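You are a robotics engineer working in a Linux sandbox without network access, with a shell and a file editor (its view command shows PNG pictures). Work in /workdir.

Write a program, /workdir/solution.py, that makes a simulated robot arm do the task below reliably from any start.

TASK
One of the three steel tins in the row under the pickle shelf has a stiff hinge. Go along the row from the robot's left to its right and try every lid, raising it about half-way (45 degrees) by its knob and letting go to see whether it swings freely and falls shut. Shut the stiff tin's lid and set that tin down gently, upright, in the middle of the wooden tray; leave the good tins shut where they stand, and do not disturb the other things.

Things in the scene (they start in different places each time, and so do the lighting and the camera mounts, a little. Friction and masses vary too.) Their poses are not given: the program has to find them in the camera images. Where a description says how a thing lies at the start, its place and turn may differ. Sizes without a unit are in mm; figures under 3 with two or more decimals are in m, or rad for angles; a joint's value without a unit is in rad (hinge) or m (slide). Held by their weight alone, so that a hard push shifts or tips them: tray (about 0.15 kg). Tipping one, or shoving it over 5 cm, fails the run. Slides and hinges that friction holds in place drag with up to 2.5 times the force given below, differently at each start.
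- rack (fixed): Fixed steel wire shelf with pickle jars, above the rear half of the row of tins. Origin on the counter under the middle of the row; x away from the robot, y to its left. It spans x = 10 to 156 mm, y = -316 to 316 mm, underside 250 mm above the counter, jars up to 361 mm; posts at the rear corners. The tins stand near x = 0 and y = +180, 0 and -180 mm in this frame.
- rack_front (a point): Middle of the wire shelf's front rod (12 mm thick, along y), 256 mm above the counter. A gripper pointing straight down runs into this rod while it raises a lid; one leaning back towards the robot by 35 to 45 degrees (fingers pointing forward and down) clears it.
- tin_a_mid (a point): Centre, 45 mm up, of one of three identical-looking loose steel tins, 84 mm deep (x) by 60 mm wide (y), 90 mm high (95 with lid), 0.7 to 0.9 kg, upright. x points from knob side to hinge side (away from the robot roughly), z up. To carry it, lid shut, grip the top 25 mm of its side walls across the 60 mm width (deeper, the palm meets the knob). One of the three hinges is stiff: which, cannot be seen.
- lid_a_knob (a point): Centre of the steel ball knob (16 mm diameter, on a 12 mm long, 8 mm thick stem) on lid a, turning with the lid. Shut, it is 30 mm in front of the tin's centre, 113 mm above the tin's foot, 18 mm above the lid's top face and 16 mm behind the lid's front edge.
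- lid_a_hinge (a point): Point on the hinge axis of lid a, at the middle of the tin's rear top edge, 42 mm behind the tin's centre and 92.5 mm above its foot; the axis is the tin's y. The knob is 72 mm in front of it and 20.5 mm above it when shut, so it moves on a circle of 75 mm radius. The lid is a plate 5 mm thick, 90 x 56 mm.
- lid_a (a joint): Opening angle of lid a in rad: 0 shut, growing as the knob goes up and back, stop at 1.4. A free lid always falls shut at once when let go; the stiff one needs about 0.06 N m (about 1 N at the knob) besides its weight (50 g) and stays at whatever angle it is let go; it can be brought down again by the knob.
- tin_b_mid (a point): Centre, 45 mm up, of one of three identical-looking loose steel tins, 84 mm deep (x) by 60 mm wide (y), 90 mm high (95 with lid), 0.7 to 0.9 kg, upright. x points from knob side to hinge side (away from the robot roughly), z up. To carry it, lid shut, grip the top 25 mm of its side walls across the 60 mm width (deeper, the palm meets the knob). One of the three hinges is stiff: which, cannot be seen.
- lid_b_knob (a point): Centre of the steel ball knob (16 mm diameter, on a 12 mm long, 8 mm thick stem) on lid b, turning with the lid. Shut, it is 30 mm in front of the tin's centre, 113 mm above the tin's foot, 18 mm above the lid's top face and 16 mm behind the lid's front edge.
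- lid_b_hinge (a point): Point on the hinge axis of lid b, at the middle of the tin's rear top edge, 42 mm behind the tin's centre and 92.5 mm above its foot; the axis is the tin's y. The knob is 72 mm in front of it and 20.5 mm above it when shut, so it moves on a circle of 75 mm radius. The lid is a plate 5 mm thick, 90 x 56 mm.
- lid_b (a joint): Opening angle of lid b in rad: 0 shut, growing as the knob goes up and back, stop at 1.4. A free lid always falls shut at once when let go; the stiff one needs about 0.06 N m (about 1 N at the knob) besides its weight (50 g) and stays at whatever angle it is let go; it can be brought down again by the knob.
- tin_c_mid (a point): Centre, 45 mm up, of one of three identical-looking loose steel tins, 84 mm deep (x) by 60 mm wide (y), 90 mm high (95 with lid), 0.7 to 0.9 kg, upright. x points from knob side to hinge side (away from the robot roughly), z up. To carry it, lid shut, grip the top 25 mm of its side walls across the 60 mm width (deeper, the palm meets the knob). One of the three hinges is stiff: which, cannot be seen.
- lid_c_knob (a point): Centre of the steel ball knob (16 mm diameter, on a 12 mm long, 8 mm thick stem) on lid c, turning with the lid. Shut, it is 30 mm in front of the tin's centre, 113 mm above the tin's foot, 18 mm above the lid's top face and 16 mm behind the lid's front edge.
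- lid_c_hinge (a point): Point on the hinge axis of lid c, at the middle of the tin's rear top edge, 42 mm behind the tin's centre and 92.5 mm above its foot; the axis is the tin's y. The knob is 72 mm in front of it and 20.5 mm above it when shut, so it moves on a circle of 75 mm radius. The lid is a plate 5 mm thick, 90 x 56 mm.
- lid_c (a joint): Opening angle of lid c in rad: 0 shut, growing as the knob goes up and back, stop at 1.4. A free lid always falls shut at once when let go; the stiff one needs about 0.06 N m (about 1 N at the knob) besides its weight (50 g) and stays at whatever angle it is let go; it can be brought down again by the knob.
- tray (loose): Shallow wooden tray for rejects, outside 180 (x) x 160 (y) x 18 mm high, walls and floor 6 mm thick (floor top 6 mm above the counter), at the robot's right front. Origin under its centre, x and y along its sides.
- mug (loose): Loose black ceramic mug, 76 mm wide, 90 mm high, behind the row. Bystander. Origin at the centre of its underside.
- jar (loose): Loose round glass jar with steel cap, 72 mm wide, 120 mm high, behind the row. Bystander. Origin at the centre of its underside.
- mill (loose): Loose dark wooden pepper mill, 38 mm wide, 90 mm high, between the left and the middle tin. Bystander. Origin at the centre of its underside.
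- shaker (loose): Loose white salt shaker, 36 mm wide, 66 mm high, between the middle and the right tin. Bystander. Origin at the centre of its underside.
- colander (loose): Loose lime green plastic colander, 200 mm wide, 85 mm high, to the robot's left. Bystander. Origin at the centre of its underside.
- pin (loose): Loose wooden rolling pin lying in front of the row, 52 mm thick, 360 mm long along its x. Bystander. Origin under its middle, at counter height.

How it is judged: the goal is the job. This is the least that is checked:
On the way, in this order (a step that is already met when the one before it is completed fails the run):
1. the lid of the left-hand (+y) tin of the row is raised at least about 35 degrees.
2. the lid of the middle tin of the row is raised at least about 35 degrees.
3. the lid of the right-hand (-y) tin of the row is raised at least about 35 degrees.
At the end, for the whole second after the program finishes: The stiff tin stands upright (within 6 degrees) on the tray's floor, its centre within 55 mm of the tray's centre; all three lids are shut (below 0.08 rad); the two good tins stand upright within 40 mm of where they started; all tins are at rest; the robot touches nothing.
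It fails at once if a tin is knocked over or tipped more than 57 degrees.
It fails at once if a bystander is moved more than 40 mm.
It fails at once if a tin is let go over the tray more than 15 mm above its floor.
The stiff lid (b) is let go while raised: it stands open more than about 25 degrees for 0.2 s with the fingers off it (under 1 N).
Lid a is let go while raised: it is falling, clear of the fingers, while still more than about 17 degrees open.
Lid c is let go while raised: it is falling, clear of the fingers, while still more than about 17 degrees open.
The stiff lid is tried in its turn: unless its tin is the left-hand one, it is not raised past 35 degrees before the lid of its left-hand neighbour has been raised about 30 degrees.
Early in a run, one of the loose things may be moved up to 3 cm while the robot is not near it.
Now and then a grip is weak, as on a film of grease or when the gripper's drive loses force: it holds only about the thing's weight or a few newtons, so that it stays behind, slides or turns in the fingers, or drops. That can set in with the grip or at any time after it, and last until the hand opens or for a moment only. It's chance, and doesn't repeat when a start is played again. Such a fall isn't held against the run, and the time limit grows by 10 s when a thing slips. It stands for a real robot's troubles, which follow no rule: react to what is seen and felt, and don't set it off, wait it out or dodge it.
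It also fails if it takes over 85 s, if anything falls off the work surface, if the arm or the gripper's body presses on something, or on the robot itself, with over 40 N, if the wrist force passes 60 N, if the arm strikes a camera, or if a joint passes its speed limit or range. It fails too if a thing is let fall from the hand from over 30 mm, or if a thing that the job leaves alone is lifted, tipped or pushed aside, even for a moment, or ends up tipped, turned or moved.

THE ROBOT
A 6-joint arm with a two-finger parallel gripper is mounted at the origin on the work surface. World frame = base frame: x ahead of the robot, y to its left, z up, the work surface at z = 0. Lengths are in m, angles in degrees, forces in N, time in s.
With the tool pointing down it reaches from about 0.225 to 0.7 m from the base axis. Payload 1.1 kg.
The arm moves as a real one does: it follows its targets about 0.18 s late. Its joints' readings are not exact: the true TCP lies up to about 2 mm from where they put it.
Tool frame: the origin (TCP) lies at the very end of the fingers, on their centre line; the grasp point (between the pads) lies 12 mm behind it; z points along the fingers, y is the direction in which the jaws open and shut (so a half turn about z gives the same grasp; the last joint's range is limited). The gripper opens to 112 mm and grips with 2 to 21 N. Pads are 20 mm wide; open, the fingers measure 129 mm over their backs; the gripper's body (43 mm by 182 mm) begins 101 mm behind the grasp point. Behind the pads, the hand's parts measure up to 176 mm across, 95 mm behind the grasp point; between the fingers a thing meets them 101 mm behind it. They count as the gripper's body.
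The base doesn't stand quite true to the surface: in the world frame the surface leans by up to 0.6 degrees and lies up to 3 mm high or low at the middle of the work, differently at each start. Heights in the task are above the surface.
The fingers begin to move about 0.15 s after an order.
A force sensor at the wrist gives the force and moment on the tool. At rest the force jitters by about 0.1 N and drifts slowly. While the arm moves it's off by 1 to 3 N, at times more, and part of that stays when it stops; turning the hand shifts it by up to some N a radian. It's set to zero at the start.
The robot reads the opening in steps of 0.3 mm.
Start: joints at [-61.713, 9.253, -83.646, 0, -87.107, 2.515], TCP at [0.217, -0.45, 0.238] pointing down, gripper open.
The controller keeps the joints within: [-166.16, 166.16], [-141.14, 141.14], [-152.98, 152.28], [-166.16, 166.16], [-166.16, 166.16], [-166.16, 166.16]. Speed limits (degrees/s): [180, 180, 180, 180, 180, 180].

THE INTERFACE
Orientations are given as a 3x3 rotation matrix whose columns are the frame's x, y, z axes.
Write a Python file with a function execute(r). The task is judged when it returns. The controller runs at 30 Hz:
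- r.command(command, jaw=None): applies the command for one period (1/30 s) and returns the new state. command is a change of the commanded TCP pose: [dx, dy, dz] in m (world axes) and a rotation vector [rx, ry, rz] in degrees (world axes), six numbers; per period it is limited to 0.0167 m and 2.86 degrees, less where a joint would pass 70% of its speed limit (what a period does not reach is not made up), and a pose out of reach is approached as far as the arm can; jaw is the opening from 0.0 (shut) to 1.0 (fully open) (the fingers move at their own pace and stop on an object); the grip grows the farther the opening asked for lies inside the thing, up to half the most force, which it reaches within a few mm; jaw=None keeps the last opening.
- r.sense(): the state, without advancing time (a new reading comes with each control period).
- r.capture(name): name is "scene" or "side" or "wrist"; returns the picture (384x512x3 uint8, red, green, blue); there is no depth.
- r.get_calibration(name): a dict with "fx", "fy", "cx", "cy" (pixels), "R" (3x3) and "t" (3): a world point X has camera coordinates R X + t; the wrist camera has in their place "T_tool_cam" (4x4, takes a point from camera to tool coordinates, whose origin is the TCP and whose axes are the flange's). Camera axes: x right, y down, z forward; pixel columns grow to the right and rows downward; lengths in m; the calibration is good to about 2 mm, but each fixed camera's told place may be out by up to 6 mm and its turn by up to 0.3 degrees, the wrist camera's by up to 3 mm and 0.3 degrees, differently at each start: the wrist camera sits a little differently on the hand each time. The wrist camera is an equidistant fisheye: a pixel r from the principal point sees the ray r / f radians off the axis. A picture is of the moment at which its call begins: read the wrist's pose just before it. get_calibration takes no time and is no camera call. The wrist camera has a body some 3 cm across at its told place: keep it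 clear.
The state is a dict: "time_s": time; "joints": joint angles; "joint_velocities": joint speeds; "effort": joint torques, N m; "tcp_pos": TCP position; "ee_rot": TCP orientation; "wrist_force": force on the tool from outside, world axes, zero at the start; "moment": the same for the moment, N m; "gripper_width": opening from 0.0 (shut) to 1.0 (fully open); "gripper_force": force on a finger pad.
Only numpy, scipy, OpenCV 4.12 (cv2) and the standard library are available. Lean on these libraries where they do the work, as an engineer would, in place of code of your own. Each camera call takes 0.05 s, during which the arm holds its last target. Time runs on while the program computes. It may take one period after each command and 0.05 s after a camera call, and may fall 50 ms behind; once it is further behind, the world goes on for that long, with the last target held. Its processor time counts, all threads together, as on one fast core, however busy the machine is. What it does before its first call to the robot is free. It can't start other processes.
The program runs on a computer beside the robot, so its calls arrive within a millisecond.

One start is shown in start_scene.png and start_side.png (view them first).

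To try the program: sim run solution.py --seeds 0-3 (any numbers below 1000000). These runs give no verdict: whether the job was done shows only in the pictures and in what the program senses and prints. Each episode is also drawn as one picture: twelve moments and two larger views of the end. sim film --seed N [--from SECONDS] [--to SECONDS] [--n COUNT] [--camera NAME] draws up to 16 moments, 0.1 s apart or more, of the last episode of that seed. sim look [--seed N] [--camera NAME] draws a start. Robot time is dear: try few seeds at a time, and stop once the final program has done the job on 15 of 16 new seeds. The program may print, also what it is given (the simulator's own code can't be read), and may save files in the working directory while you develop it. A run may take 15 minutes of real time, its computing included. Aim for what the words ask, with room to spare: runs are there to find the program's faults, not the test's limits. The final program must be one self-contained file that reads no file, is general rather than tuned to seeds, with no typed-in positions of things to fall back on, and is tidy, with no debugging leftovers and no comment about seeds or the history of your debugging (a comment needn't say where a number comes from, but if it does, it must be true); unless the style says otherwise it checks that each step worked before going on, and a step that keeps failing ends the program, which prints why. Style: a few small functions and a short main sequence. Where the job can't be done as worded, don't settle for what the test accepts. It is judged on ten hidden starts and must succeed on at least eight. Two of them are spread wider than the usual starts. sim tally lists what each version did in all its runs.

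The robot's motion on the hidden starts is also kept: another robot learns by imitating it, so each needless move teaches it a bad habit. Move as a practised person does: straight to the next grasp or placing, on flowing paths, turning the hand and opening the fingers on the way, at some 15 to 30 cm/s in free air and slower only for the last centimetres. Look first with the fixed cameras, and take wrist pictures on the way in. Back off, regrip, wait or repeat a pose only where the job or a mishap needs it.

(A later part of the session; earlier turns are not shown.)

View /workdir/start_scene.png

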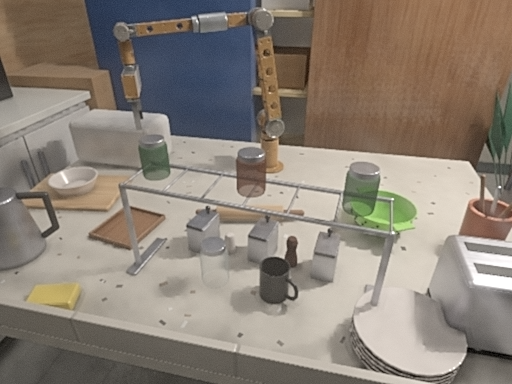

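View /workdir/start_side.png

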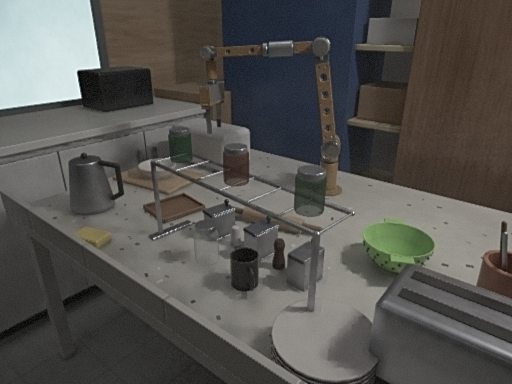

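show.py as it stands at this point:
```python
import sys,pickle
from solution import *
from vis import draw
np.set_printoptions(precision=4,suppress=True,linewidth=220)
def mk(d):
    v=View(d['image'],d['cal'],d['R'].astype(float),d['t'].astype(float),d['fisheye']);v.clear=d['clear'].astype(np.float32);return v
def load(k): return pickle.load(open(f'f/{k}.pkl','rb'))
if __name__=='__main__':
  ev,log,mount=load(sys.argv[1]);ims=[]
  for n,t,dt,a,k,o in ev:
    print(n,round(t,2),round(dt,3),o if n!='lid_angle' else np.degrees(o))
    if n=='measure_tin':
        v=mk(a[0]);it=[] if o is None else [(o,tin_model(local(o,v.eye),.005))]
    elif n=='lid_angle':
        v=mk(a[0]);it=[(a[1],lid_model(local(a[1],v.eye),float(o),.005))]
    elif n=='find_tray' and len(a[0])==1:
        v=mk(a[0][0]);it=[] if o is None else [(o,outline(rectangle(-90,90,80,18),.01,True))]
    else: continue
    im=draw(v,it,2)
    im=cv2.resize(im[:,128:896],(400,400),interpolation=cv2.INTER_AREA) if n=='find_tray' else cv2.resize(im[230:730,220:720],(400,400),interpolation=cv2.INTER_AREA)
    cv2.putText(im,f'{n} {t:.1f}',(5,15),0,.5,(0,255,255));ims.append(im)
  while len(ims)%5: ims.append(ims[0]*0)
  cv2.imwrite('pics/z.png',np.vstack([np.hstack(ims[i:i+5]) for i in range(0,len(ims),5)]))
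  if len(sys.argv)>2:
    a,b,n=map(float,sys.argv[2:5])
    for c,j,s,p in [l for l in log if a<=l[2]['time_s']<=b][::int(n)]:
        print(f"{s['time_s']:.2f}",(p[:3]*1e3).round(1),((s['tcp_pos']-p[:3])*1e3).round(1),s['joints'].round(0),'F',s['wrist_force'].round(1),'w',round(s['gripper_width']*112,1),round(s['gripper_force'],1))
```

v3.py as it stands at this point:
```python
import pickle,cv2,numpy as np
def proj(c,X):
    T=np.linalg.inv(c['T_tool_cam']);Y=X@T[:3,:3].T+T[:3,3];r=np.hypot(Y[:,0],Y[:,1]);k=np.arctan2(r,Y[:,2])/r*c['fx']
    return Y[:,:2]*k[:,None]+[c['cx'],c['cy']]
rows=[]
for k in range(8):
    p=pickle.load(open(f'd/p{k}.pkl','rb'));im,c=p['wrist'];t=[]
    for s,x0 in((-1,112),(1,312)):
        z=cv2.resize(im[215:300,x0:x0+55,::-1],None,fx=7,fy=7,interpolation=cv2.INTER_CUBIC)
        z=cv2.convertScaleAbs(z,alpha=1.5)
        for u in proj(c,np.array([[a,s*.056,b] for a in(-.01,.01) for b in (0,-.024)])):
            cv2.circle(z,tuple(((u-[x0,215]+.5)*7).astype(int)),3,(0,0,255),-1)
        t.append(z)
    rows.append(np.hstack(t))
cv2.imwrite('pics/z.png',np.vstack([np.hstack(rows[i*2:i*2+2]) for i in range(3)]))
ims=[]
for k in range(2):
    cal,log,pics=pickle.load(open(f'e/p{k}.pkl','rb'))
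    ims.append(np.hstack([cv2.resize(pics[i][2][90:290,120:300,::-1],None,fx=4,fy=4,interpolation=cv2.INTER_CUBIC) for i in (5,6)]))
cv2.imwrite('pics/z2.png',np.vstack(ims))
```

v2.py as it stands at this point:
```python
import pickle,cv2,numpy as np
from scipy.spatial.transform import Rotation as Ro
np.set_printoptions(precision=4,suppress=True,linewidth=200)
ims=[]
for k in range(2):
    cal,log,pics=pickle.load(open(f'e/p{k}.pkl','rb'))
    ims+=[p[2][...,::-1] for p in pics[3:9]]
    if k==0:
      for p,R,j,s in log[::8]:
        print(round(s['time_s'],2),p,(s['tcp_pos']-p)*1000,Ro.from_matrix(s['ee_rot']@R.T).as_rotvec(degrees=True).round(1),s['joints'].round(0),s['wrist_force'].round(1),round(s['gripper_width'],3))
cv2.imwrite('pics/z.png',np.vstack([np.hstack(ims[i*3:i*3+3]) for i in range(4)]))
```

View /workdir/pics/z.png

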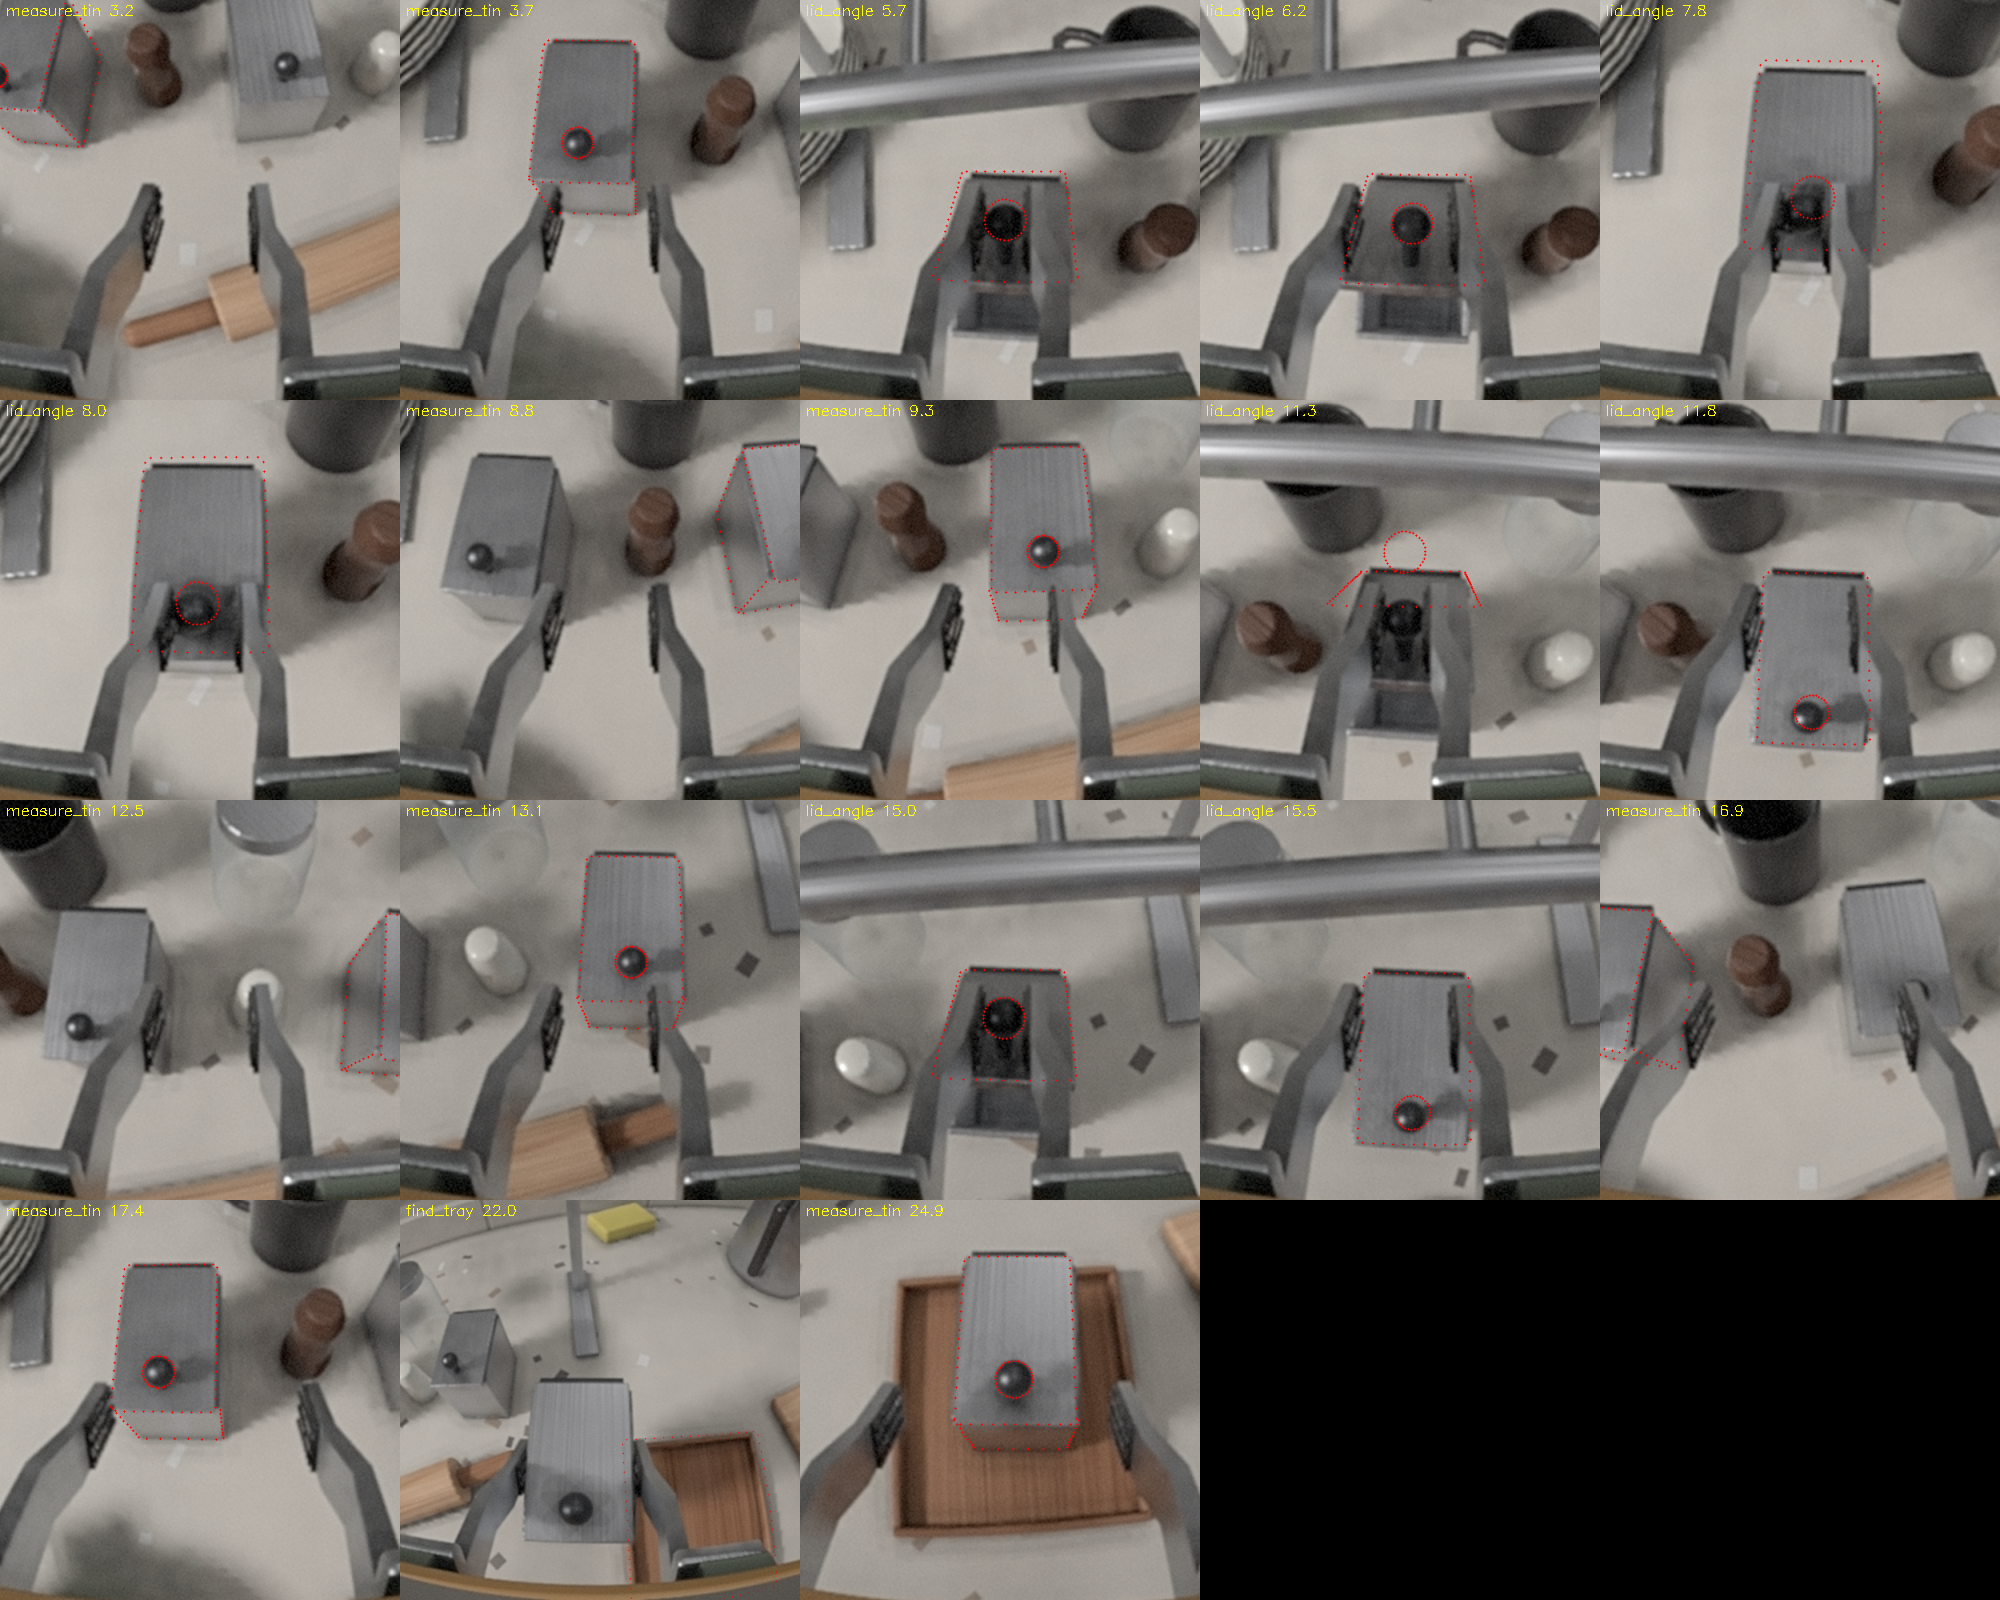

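```bash
cd /workdir; python3 show.py 1 11.5 17 3; cat > rect.py <<'E'
from show import *
ims=[]
for k in (0,1):
  for n,t,dt,a,kw,o in load(k)[0]:
    if n=='measure_tin' and o is not None:
        v=mk(a[0])
        if abs(local(o,v.eye)[1])>.06: continue
        X,Y=np.meshgrid(np.arange(56,-60,-.2),np.arange(40,-40,-.2),indexing='ij')
        u,w=v.project(place(o,np.stack([X,Y,X*0+95],-1).reshape(-1,3)*MM).reshape(*X.shape,3))
        im=cv2.convertScaleAbs(cv2.remap(v.image[...,::-1].copy(),u,w,cv2.INTER_CUBIC),alpha=1.3)
        for x in (44,-46): cv2.line(im,(0,(56-x)*5),(100,(56-x)*5),(0,0,255))
        for y in (28,-28): cv2.line(im,((40-y)*5,200),((40-y)*5,260),(0,0,255))
        cv2.putText(im,f'{o[2]*1e3:.1f}',(5,15),0,.5,(0,255,255));ims.append(im)
print(len(ims));cv2.imwrite('pics/z2.png',np.vstack([np.hstack(ims[:4]),np.hstack(ims[4:8])]))
E
python3 rect.py
```

View /workdir/pics/z.png

View /workdir/pics/z2.png

```text
find_rack 0.0 0.139 [0.5918 0.106  0.     0.095 ]
find_tray 0.0 0.036 [ 0.513  -0.223   0.      0.1142]
measure_tin 3.37 0.022 [ 0.5641  0.2897 -0.0075  0.06  ]
measure_tin 3.88 0.02 [ 0.5656  0.2879 -0.011   0.075 ]
lid_angle 5.9 0.013 42.0
lid_angle 6.35 0.018 2.0
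measure_tin 7.03 0.029 [ 0.5841  0.1015 -0.0045  0.09  ]
measure_tin 7.55 0.02 [ 0.5853  0.103  -0.0075  0.09  ]
lid_angle 9.57 0.014 44.0
lid_angle 10.02 0.017 0.0
measure_tin 10.67 0.037 [ 0.5964 -0.0699 -0.0045  0.1075]
measure_tin 11.18 0.022 [ 0.5983 -0.0684 -0.0105  0.11  ]
lid_angle 13.2 0.015 44.0
lid_angle 13.65 0.015 44.0
lid_angle 15.23 0.017 12.000000000000002
lid_angle 15.38 0.019 12.000000000000002
lid_angle 16.73 0.018 12.000000000000002
lid_angle 16.88 0.016 12.000000000000002
lid_angle 18.27 0.017 29.999999999999996
lid_angle 18.45 0.015 34.0
lid_angle 19.97 0.016 36.0
lid_angle 20.15 0.013 48.00000000000001
11.50 [565.4 -72.1 107.1] [-13.2  -3.2  13.6] [ -13.   -3. -120.   28.  -27.  -40.] F [-0.4  0.1 -0.4] w 34.0 0.0
11.60 [569.9 -71.5 101.6] [-10.6  -3.7   9.6] [ -13.   -1. -120.   29.  -25.  -41.] F [-1.2  0.5 -0.2] w 34.0 0.0
11.70 [573.  -71.2  98. ] [-7.3 -3.2  6.9] [ -12.    1. -119.   30.  -24.  -42.] F [-0.5  0.3 -0.9] w 34.0 0.0
11.80 [574.2 -71.1  96.6] [-3.1 -2.   4.2] [ -12.    2. -119.   30.  -24.  -42.] F [-0.5  0.9  1. ] w 34.0 0.5
11.90 [574.2 -71.1  96.6] [ 1.1 -1.9  3.9] [ -12.    2. -118.   30.  -23.  -42.] F [-1.7  0.4  4. ] w 33.5 1.5
12.00 [574.2 -71.1  96.6] [ 3.3 -0.6  3.9] [ -12.    3. -118.   30.  -23.  -42.] F [-0.6 -0.6  3.5] w 23.6 1.8
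12.10 [574.2 -71.1  96.6] [ 4.2 -0.2  3.8] [ -11.    3. -118.   30.  -23.  -42.] F [-2.4 -0.3  6. ] w 15.0 10.9
12.20 [574.2 -71.1  96.6] [ 4.2 -0.2  3.8] [ -11.    3. -118.   30.  -23.  -42.] F [-2.9 -0.4  6.8] w 15.0 10.9
12.30 [575.7 -70.9 101. ] [ 2.6 -0.3 -0.6] [ -11.    3. -118.   30.  -23.  -42.] F [-2.1 -0.5  6.8] w 15.0 10.9
12.40 [579.2 -70.5 109.3] [-0.9 -0.7 -8.8] [ -11.    3. -118.   29.  -23.  -41.] F [ 1.5 -1.   2. ] w 15.0 10.6
12.50 [583.6 -70.1 117.1] [ -7.6   0.7 -16.6] [ -11.    3. -118.   28.  -24.  -40.] F [-0.8 -0.7  0.5] w 15.0 11.0
12.60 [589.  -69.5 124.3] [-12.8   1.7 -21. ] [ -11.    3. -117.   27.  -25.  -38.] F [-1.3 -0.4 -1.7] w 15.0 11.1
12.70 [595.1 -68.8 130.8] [-14.1   1.9 -19.6] [ -11.    3. -116.   26.  -26.  -37.] F [-2.2  0.1 -0.3] w 15.0 10.7
12.80 [601.6 -68.1 136.2] [-12.    1.7 -13. ] [ -10.    3. -115.   25.  -27.  -35.] F [-0.8  0.2 -1.8] w 15.0 10.5
12.90 [606.6 -67.5 139.6] [-7.9  2.4 -5.2] [ -10.    3. -113.   24.  -27.  -34.] F [ 2.5  0.5 -3.1] w 15.0 10.5
13.00 [610.2 -67.1 141.8] [-5.3  2.9 -1.8] [ -10.    3. -112.   23.  -28.  -33.] F [ 0.5 -0.4 -3.2] w 15.0 10.5
13.10 [610.7 -67.1 142.1] [-1.9  2.2  0.8] [ -10.    3. -111.   23.  -28.  -32.] F [-0.5  2.  -3.2] w 15.0 10.5
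13.20 [610.7 -67.1 142.1] [0.2 1.2 1.9] [ -10.    4. -111.   22.  -28.  -32.] F [-0.5  1.2 -3. ] w 15.0 10.5
13.35 [610.7 -67.1 142.1] [ 3.5 -1.4  5.9] [ -10.    4. -110.   22.  -28.  -32.] F [0.8 0.  0. ] w 23.4 0.0
13.45 [610.7 -67.1 142.1] [ 4.1 -4.   7. ] [ -10.    4. -110.   22.  -28.  -32.] F [-0.4 -0.1  0.3] w 32.5 0.0
13.55 [610.7 -67.1 142.1] [ 3.7 -6.   6.2] [ -10.    4. -110.   22.  -28.  -32.] F [-0.3  0.1  0.5] w 33.8 0.0
13.65 [610.7 -67.1 142.1] [ 2.9 -4.7  4.4] [ -10.    4. -110.   22.  -28.  -32.] F [ 0.5  0.3 -0. ] w 34.0 0.0
13.80 [609.  -67.3 141.2] [ 1.9 -2.2  1. ] [ -10.    4. -111.   22.  -28.  -32.] F [ 0.3 -0.2 -0.1] w 34.0 0.0
13.90 [608.5 -67.3 140.9] [ 0.1 -0.6 -2. ] [ -10.    4. -111.   22.  -28.  -32.] F [-0.6  0.5  0.3] w 34.0 0.6
14.00 [608.5 -67.3 140.9] [-0.  -0.5 -2.3] [ -10.    4. -111.   22.  -28.  -33.] F [1.  0.1 1.3] w 31.0 0.8
14.10 [608.5 -67.3 140.9] [-0.4  1.1 -2.4] [ -10.    4. -111.   22.  -28.  -33.] F [0.9 0.5 1.4] w 19.6 0.7
14.20 [608.5 -67.3 140.9] [-0.9  1.5 -2.5] [ -10.    4. -111.   22.  -28.  -33.] F [1.8 0.2 0.5] w 15.0 10.8
14.30 [607.8 -67.4 140.4] [-0.6  1.6 -2. ] [ -10.    4. -111.   22.  -28.  -32.] F [ 1.7  0.2 -0.1] w 15.0 10.7
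14.40 [602.1 -68.  136.6] [4.1 2.3 1.8] [ -10.    4. -112.   22.  -28.  -32.] F [1.9 0.3 0.5] w 15.0 10.6
14.50 [595.2 -68.8 130.9] [8.4 3.2 7.1] [ -10.    3. -112.   23.  -27.  -33.] F [1.7 0.9 0.8] w 15.0 11.4
14.60 [589.  -69.5 124.4] [11.9  3.6 12.7] [ -10.    3. -113.   24.  -27.  -34.] F [2.9 2.  3.6] w 15.0 13.7
14.70 [583.7 -70.1 117.2] [14.   2.7 18.9] [ -10.    2. -114.   25.  -26.  -35.] F [2.9 2.6 8.6] w 15.0 16.6
14.80 [579.2 -70.5 109.4] [14.2  2.  22.6] [ -11.    2. -115.   26.  -25.  -37.] F [ 0.9  2.8 10.7] w 15.0 16.8
14.90 [576.5 -70.8 103.1] [10.5  1.3 19.6] [ -11.    2. -116.   27.  -25.  -38.] F [1.4 1.7 8.7] w 15.0 17.7
15.00 [574.9 -71.   98.6] [ 7.1  0.3 15. ] [ -11.    2. -117.   28.  -24.  -40.] F [2.8 1.2 8.3] w 15.0 18.2
15.10 [574.2 -71.1  96.6] [ 4.1 -0.7  9.2] [ -11.    2. -118.   29.  -23.  -41.] F [2.2 0.8 7.6] w 15.0 18.7
15.20 [574.2 -71.1  96.6] [ 1.9 -1.3  4.3] [ -12.    2. -118.   30.  -23.  -41.] F [2.8 0.7 6.1] w 15.0 18.4
15.35 [574.2 -71.1  96.6] [ 1.7 -1.5  3.4] [ -12.    3. -118.   30.  -23.  -42.] F [ 1.2  1.8 11.5] w 19.3 5.7
15.50 [574.5 -71.1  97.3] [ 1.3 -1.5  2.6] [ -12.    3. -118.   30.  -23.  -42.] F [ 0.3  1.3 12.5] w 32.8 6.2
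15.60 [576.8 -70.8 103.1] [-1.  -2.1 -3.1] [ -12.    3. -118.   30.  -23.  -42.] F [ 1.5  1.4 11.5] w 33.8 5.8
15.70 [578.8 -70.6 108. ] [-3.4 -2.3 -7.9] [ -12.    3. -118.   29.  -23.  -41.] F [3.3 0.4 7.4] w 33.8 3.9
15.80 [580.  -70.5 111.1] [ -5.4  -2.1 -10.9] [ -12.    3. -118.   28.  -24.  -40.] F [ 2.9 -0.   5.7] w 34.0 3.0
15.90 [580.  -70.5 111.1] [ -6.2  -1.9 -10.9] [ -11.    3. -118.   28.  -24.  -40.] F [ 2.6 -0.1  4.5] w 34.0 2.3
16.00 [580.  -70.5 111.1] [ -7.2  -3.8 -10.9] [ -12.    3. -118.   28.  -25.  -39.] F [ 1.6 -2.2  5.4] w 27.7 2.5
16.10 [580.  -70.5 111.1] [ -7.8  -1.1 -11. ] [ -11.    3. -118.   27.  -25.  -39.] F [-1.8 -0.3  5.3] w 15.7 4.6
16.20 [580.  -70.5 111.1] [ -7.8  -0.8 -10.9] [ -11.    3. -118.   27.  -25.  -39.] F [ 0.2 -0.3  2.9] w 15.0 11.5
16.30 [579.  -70.6 109. ] [-6.8  0.1 -8.8] [ -11.    3. -117.   27.  -25.  -39.] F [ 0.1 -1.5  1.7] w 15.0 11.5
16.40 [576.3 -70.9 103. ] [-3.5  2.  -2.6] [ -11.    3. -118.   28.  -25.  -39.] F [-1.2 -0.9 -0.1] w 15.0 11.2
16.50 [574.8 -71.   98.5] [-0.6  3.1  2. ] [ -11.    3. -118.   29.  -25.  -40.] F [-1.8 -0.5 -0.2] w 15.0 11.3
16.60 [574.2 -71.1  96.6] [1.3 3.3 4. ] [ -11.    3. -118.   29.  -24.  -41.] F [-2.   0.2  0.6] w 15.0 11.3
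16.70 [574.2 -71.1  96.6] [2.3 3.2 4.1] [ -11.    3. -118.   30.  -23.  -41.] F [-2.2  0.7  1.4] w 15.0 11.2
16.85 [574.2 -71.1  96.6] [3.6 3.8 4.2] [ -11.    3. -118.   30.  -23.  -41.] F [-0.1  1.2  1. ] w 19.6 0.5
17.00 [574.5 -71.1  97.3] [3.8 3.8 3.3] [ -11.    3. -118.   30.  -23.  -42.] F [0.2 1.  2.4] w 32.8 0.9
8
```

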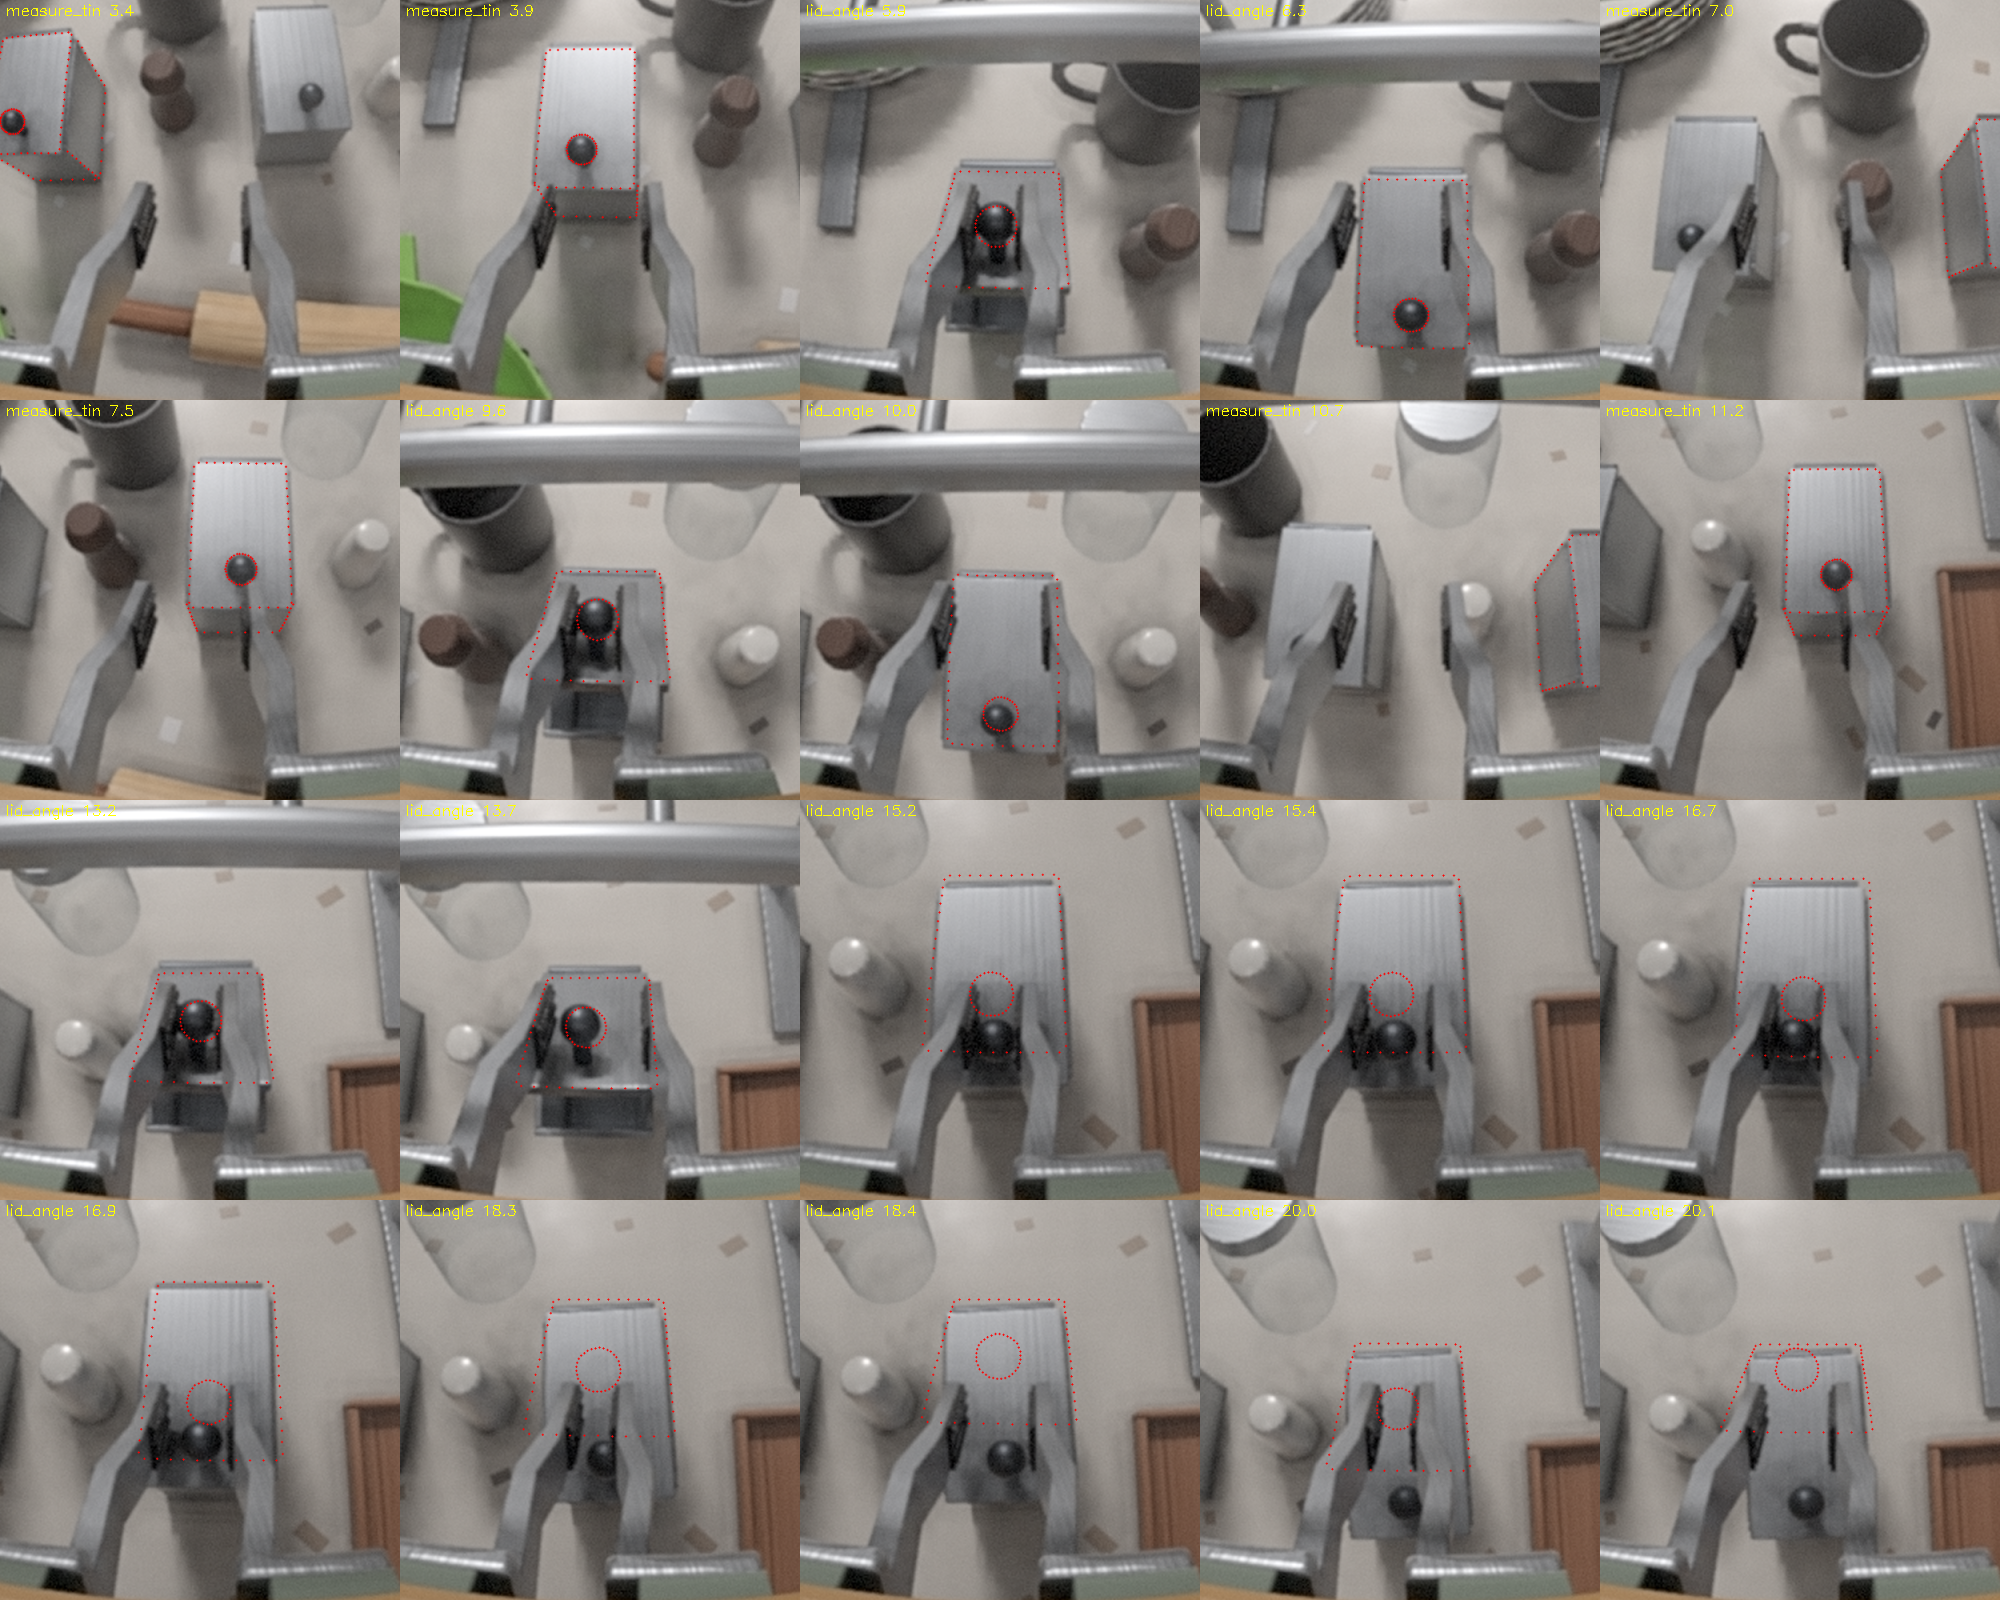

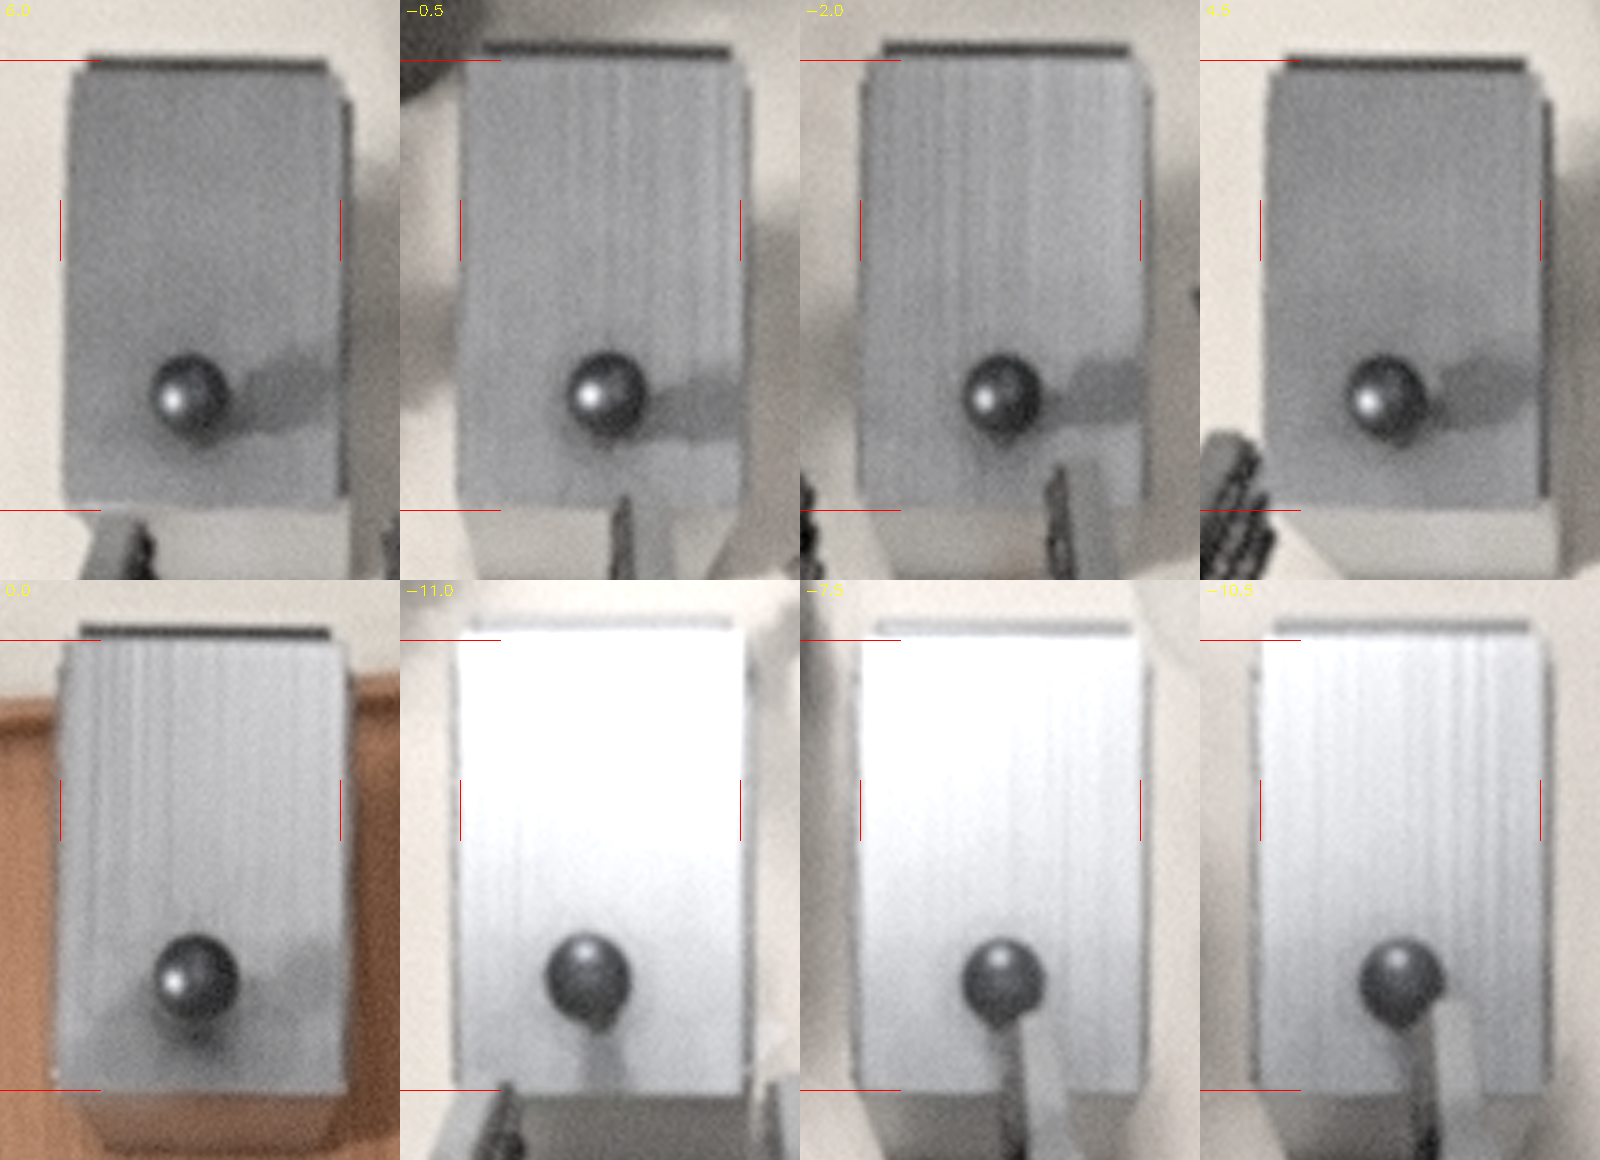

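```bash
cd /workdir; cat > zt.py <<'E'
from show import *
from scipy.optimize import least_squares
def rim(tin,v,n=32,r=8):
    eye=local(tin,v.eye);across=np.linalg.svd((eye-KNOB)[None])[2][1:]
    turn=np.linspace(0,2*np.pi,n,endpoint=False)
    return KNOB+r*MM*np.stack([np.c_[np.cos(turn+d),np.sin(turn+d)] for d in (0,.02)],1)@across
def along(tin,v,z):
    k=place(tin,KNOB)[0];d=k-v.eye;return tin+np.r_[d/d[2]*(z-tin[2]),0]
def knob(tin,v):
    M=rim(tin,v);return climb(lambda p:v.match(p,M,0),tin,[.001,.001,0,0],5)[0]
def single(tin,v,M):
    r=[climb(lambda p:v.match(p,M,0),along(tin,v,z),[.0004,.0004,0,.008],3) for z in np.arange(-14,12)*MM]
    return max(r,key=lambda a:a[1])
def tri(ts,vs):
    A=np.zeros((3,3));b=np.zeros(3)
    for t,v in zip(ts,vs):
        d=place(knob(t,v),KNOB)[0]-v.eye;d/=np.linalg.norm(d);P=np.eye(3)-np.outer(d,d);A+=P;b+=P@v.eye
    return (np.linalg.solve(A,b)[2]-.113)*1e3
def rep(ts,vs,tag):
    o=[]
    for t,v in zip(ts,vs):
        e=local(t,v.eye)
        o.append([single(t,v,M)[0][2]*1e3 for M in (lid_model(e,0,.003),tin_model(e,.003))])
    print(tag,'lid',np.round(o,1)[:,0],'all',np.round(o,1)[:,1],'tri',round(tri(ts,vs),1))
if __name__=='__main__':
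  for k in (0,1):
    E=[e for e in load(k)[0] if e[0]=='measure_tin']
    for i in range(0,len(E)-1,2): rep([e[5] for e in E[i:i+2]],[mk(e[3][0]) for e in E[i:i+2]],f'mov {k} {i//2}')
    cal,log,pics=pickle.load(open(f'e/p{k}.pkl','rb'));mount=load(k)[2]
    def vw(i):
        s=pics[i][1];R=(s['ee_rot']@mount[:3,:3]).T;return View(pics[i][2],cal['wrist'],R,-R@(s['tcp_pos']+s['ee_rot']@mount[:3,3]),True)
    for j,I in enumerate(((4,5),(4,5,6),(5,6))):
        vs=[vw(i) for i in I];g=E[2*j][5].copy();g[2]=0;rep([measure_tin(v,g) for v in vs],vs,f'stat {k} {j}')
E
python3 zt.py
```

```text
mov 0 0 lid [ 1. -3.] all [ 3. -1.] tri 5.8
mov 0 1 lid [-4.  0.] all [-1.  0.] tri 0.5
mov 0 2 lid [-4. -3.] all [-3. -3.] tri 0.8
mov 0 3 lid [ 4. -4.] all [-2.  5.] tri 6.2
stat 0 0 lid [2. 8.] all [2. 5.] tri 3.5
stat 0 1 lid [-9. -3.  5.] all [-4. -2.  1.] tri 1.0
stat 0 2 lid [-8.  1.] all [-3.  1.] tri 0.4
mov 1 0 lid [-10. -10.] all [ -8. -10.] tri 0.2
mov 1 1 lid [-7. -9.] all [-5. -8.] tri -1.2
mov 1 2 lid [ -5. -11.] all [ -5. -10.] tri -1.2
stat 1 0 lid [-8. -6.] all [-7. -5.] tri -1.9
stat 1 1 lid [-7. -7.  2.] all [-6. -9. -2.] tri -2.5
stat 1 2 lid [ -8. -10.] all [  3. -10.] tri -1.8
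```

```bash
cd /workdir; cat > lag2.py <<'E'
from show import *
from scipy.optimize import nnls
import itertools
A=[];B=[]
D=np.arange(0,.62,.04)
for k,(a,b) in ((0,(8.3,10.1)),(0,(11.6,13.8)),(0,(15.3,18.4)),(0,(1,4.5)),(1,(1,4.5)),(1,(6.3,8.2)),(1,(10,11.7))):
    log=load(k)[1];T=np.array([l[2]['time_s'] for l in log]);C=np.cumsum([l[0][:3] for l in log],0)+[.217,-.45,.238];P=np.array([l[2]['tcp_pos'] for l in log])
    TT=np.c_[T[1:]-1/30+1e-6,T[1:]+2e-6].ravel();CC=np.stack([C[:-1],C[1:]],1).reshape(-1,3)
    m=(T>a)&(T<b)
    for i in range(3):
        A.append(np.array([np.interp(T[m]-d,TT,CC[:,i]) for d in D]).T-P[m,i,None]);B.append(i)
    print(k,a,b,'end err vs raw command',(P-C)[m][-1]*1e3)
M=np.vstack(A)
w,_=nnls(np.r_[M,np.ones((1,len(D)))*100],np.r_[np.zeros(len(M)),100]);print(D,w,w@D,(M@w).std())
for a in A[:12]: print((-(a@w)*1e3)[::3].round(1))
E
python3 lag2.py
```

```text
0 8.3 10.1 end err vs raw command [-0.5396 -0.7145  1.1957]
0 11.6 13.8 end err vs raw command [-1.6718 -1.3617  1.1988]
0 15.3 18.4 end err vs raw command [ 0.3959 -0.0582  1.5699]
0 1 4.5 end err vs raw command [ 1.854  -3.1429  1.175 ]
1 1 4.5 end err vs raw command [-5.6736  1.2889  5.5041]
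1 6.3 8.2 end err vs raw command [-4.662  -3.2716  2.9181]
1 10 11.7 end err vs raw command [-10.5299  -3.6926   7.93  ]
[0.   0.04 0.08 0.12 0.16 0.2  0.24 0.28 0.32 0.36 0.4  0.44 0.48 0.52 0.56 0.6 ] [0.0481 0.     0.068  0.2363 0.216  0.1972 0.1128 0.0299 0.0444 0.0299 0.0174 0.     0.     0.     0.     0.    ] 0.17516673781671663 0.0013955677912223568
[ 1.1 -0.2  0.2 -0.1  0.3  0.2  0.9 -0.  -0.4 -0.5  0.  -0.8 -2.7 -3.  -1.9 -1.  -0.7]
[-4.3 -3.3  0.3 -1.3 -1.  -1.5 -2.  -0.2 -0.3 -0.5 -1.  -1.6 -2.5 -2.7 -2.1 -1.4 -0.9]
[-2.4 -0.7  0.4  0.2 -0.  -0.3 -0.6 -0.7 -1.2 -1.3  0.3 -0.4 -2.3 -2.2 -1.  -0.2  0.3]
[ 0.7  0.8  1.3  1.7  1.   0.5  0.5  0.7  0.9  1.2  1.4  1.1  0.8  0.9 -0.2 -1.2 -1.9 -2.3 -1.7 -1.  -0.6]
[ 2.9  2.2  1.3  0.8  0.1 -0.8 -1.5 -1.8 -1.8 -2.8 -1.9 -1.7 -1.4 -1.7 -1.4 -1.1 -1.5 -2.2 -2.3 -1.7 -1. ]
[ 1.5  1.5  1.8  1.5  0.6  0.5  0.7  0.7  0.8  0.7  0.8  0.8  0.5  1.3  0.5 -1.  -1.4 -1.2 -0.5  0.1  0.4]
[ 1.2  1.5  1.8  2.   0.8  0.2  0.4  0.8  1.   1.2  1.4  1.5  1.5  0.7 -0.5 -0.4 -0.1  0.1  0.8  1.   2.3  0.5  0.5 -0.3 -0.9 -0.6  0.6  0.7  0.7  0.5]
[ 0.5  1.4  1.1  0.4 -1.8 -3.2 -2.9 -2.8 -3.1 -3.  -2.5 -1.2 -0.3 -0.4 -1.  -1.1 -2.1 -3.1 -3.9 -3.1  0.6 -0.5  0.8  0.9 -0.2 -1.  -2.4 -2.5 -1.1  0.1]
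[ 1.6  1.6  1.9  1.7  0.6  0.2  0.2  0.1 -0.  -0.  -0.1 -0.1  1.   0.4 -1.4 -1.3 -0.8 -1.  -1.  -0.6 -0.5 -0.3 -0.8 -0.5 -0.5 -0.2  0.3  0.4  0.6  0.8]
[-0.1  0.1  0.7  1.2  0.9  0.6  0.4  0.2  0.  -0.2 -0.4 -0.6 -0.7 -0.8 -0.9 -1.  -1.1 -1.2 -1.  -0.9 -0.8 -0.7 -2.2 -3.2 -1.3 -1.5 -2.2 -3.  -4.4 -3.5 -2.4 -1.4 -0.4  0.5]
[ 1.6  1.6  2.2  2.7  2.6  2.5  2.5  2.3  2.2  2.   1.8  1.6  1.4  1.2  1.   0.8  0.6  0.4  0.1 -0.1 -0.4 -0.6 -1.5 -3.7 -4.4 -3.2 -1.1 -2.2 -1.3 -0.3  0.1 -0.2 -1.  -2.8]
[ 0.7  0.7  0.8  0.8  0.7  0.7  0.6  0.5  0.4  0.4  0.3  0.2  0.2  0.2  0.1  0.1  0.3  0.4  1.3  1.6  1.7  1.9 -0.4 -1.4 -0.8 -0.1  0.3 -0.3 -0.2 -0.2  0.3  0.5  0.5  0.6]
```

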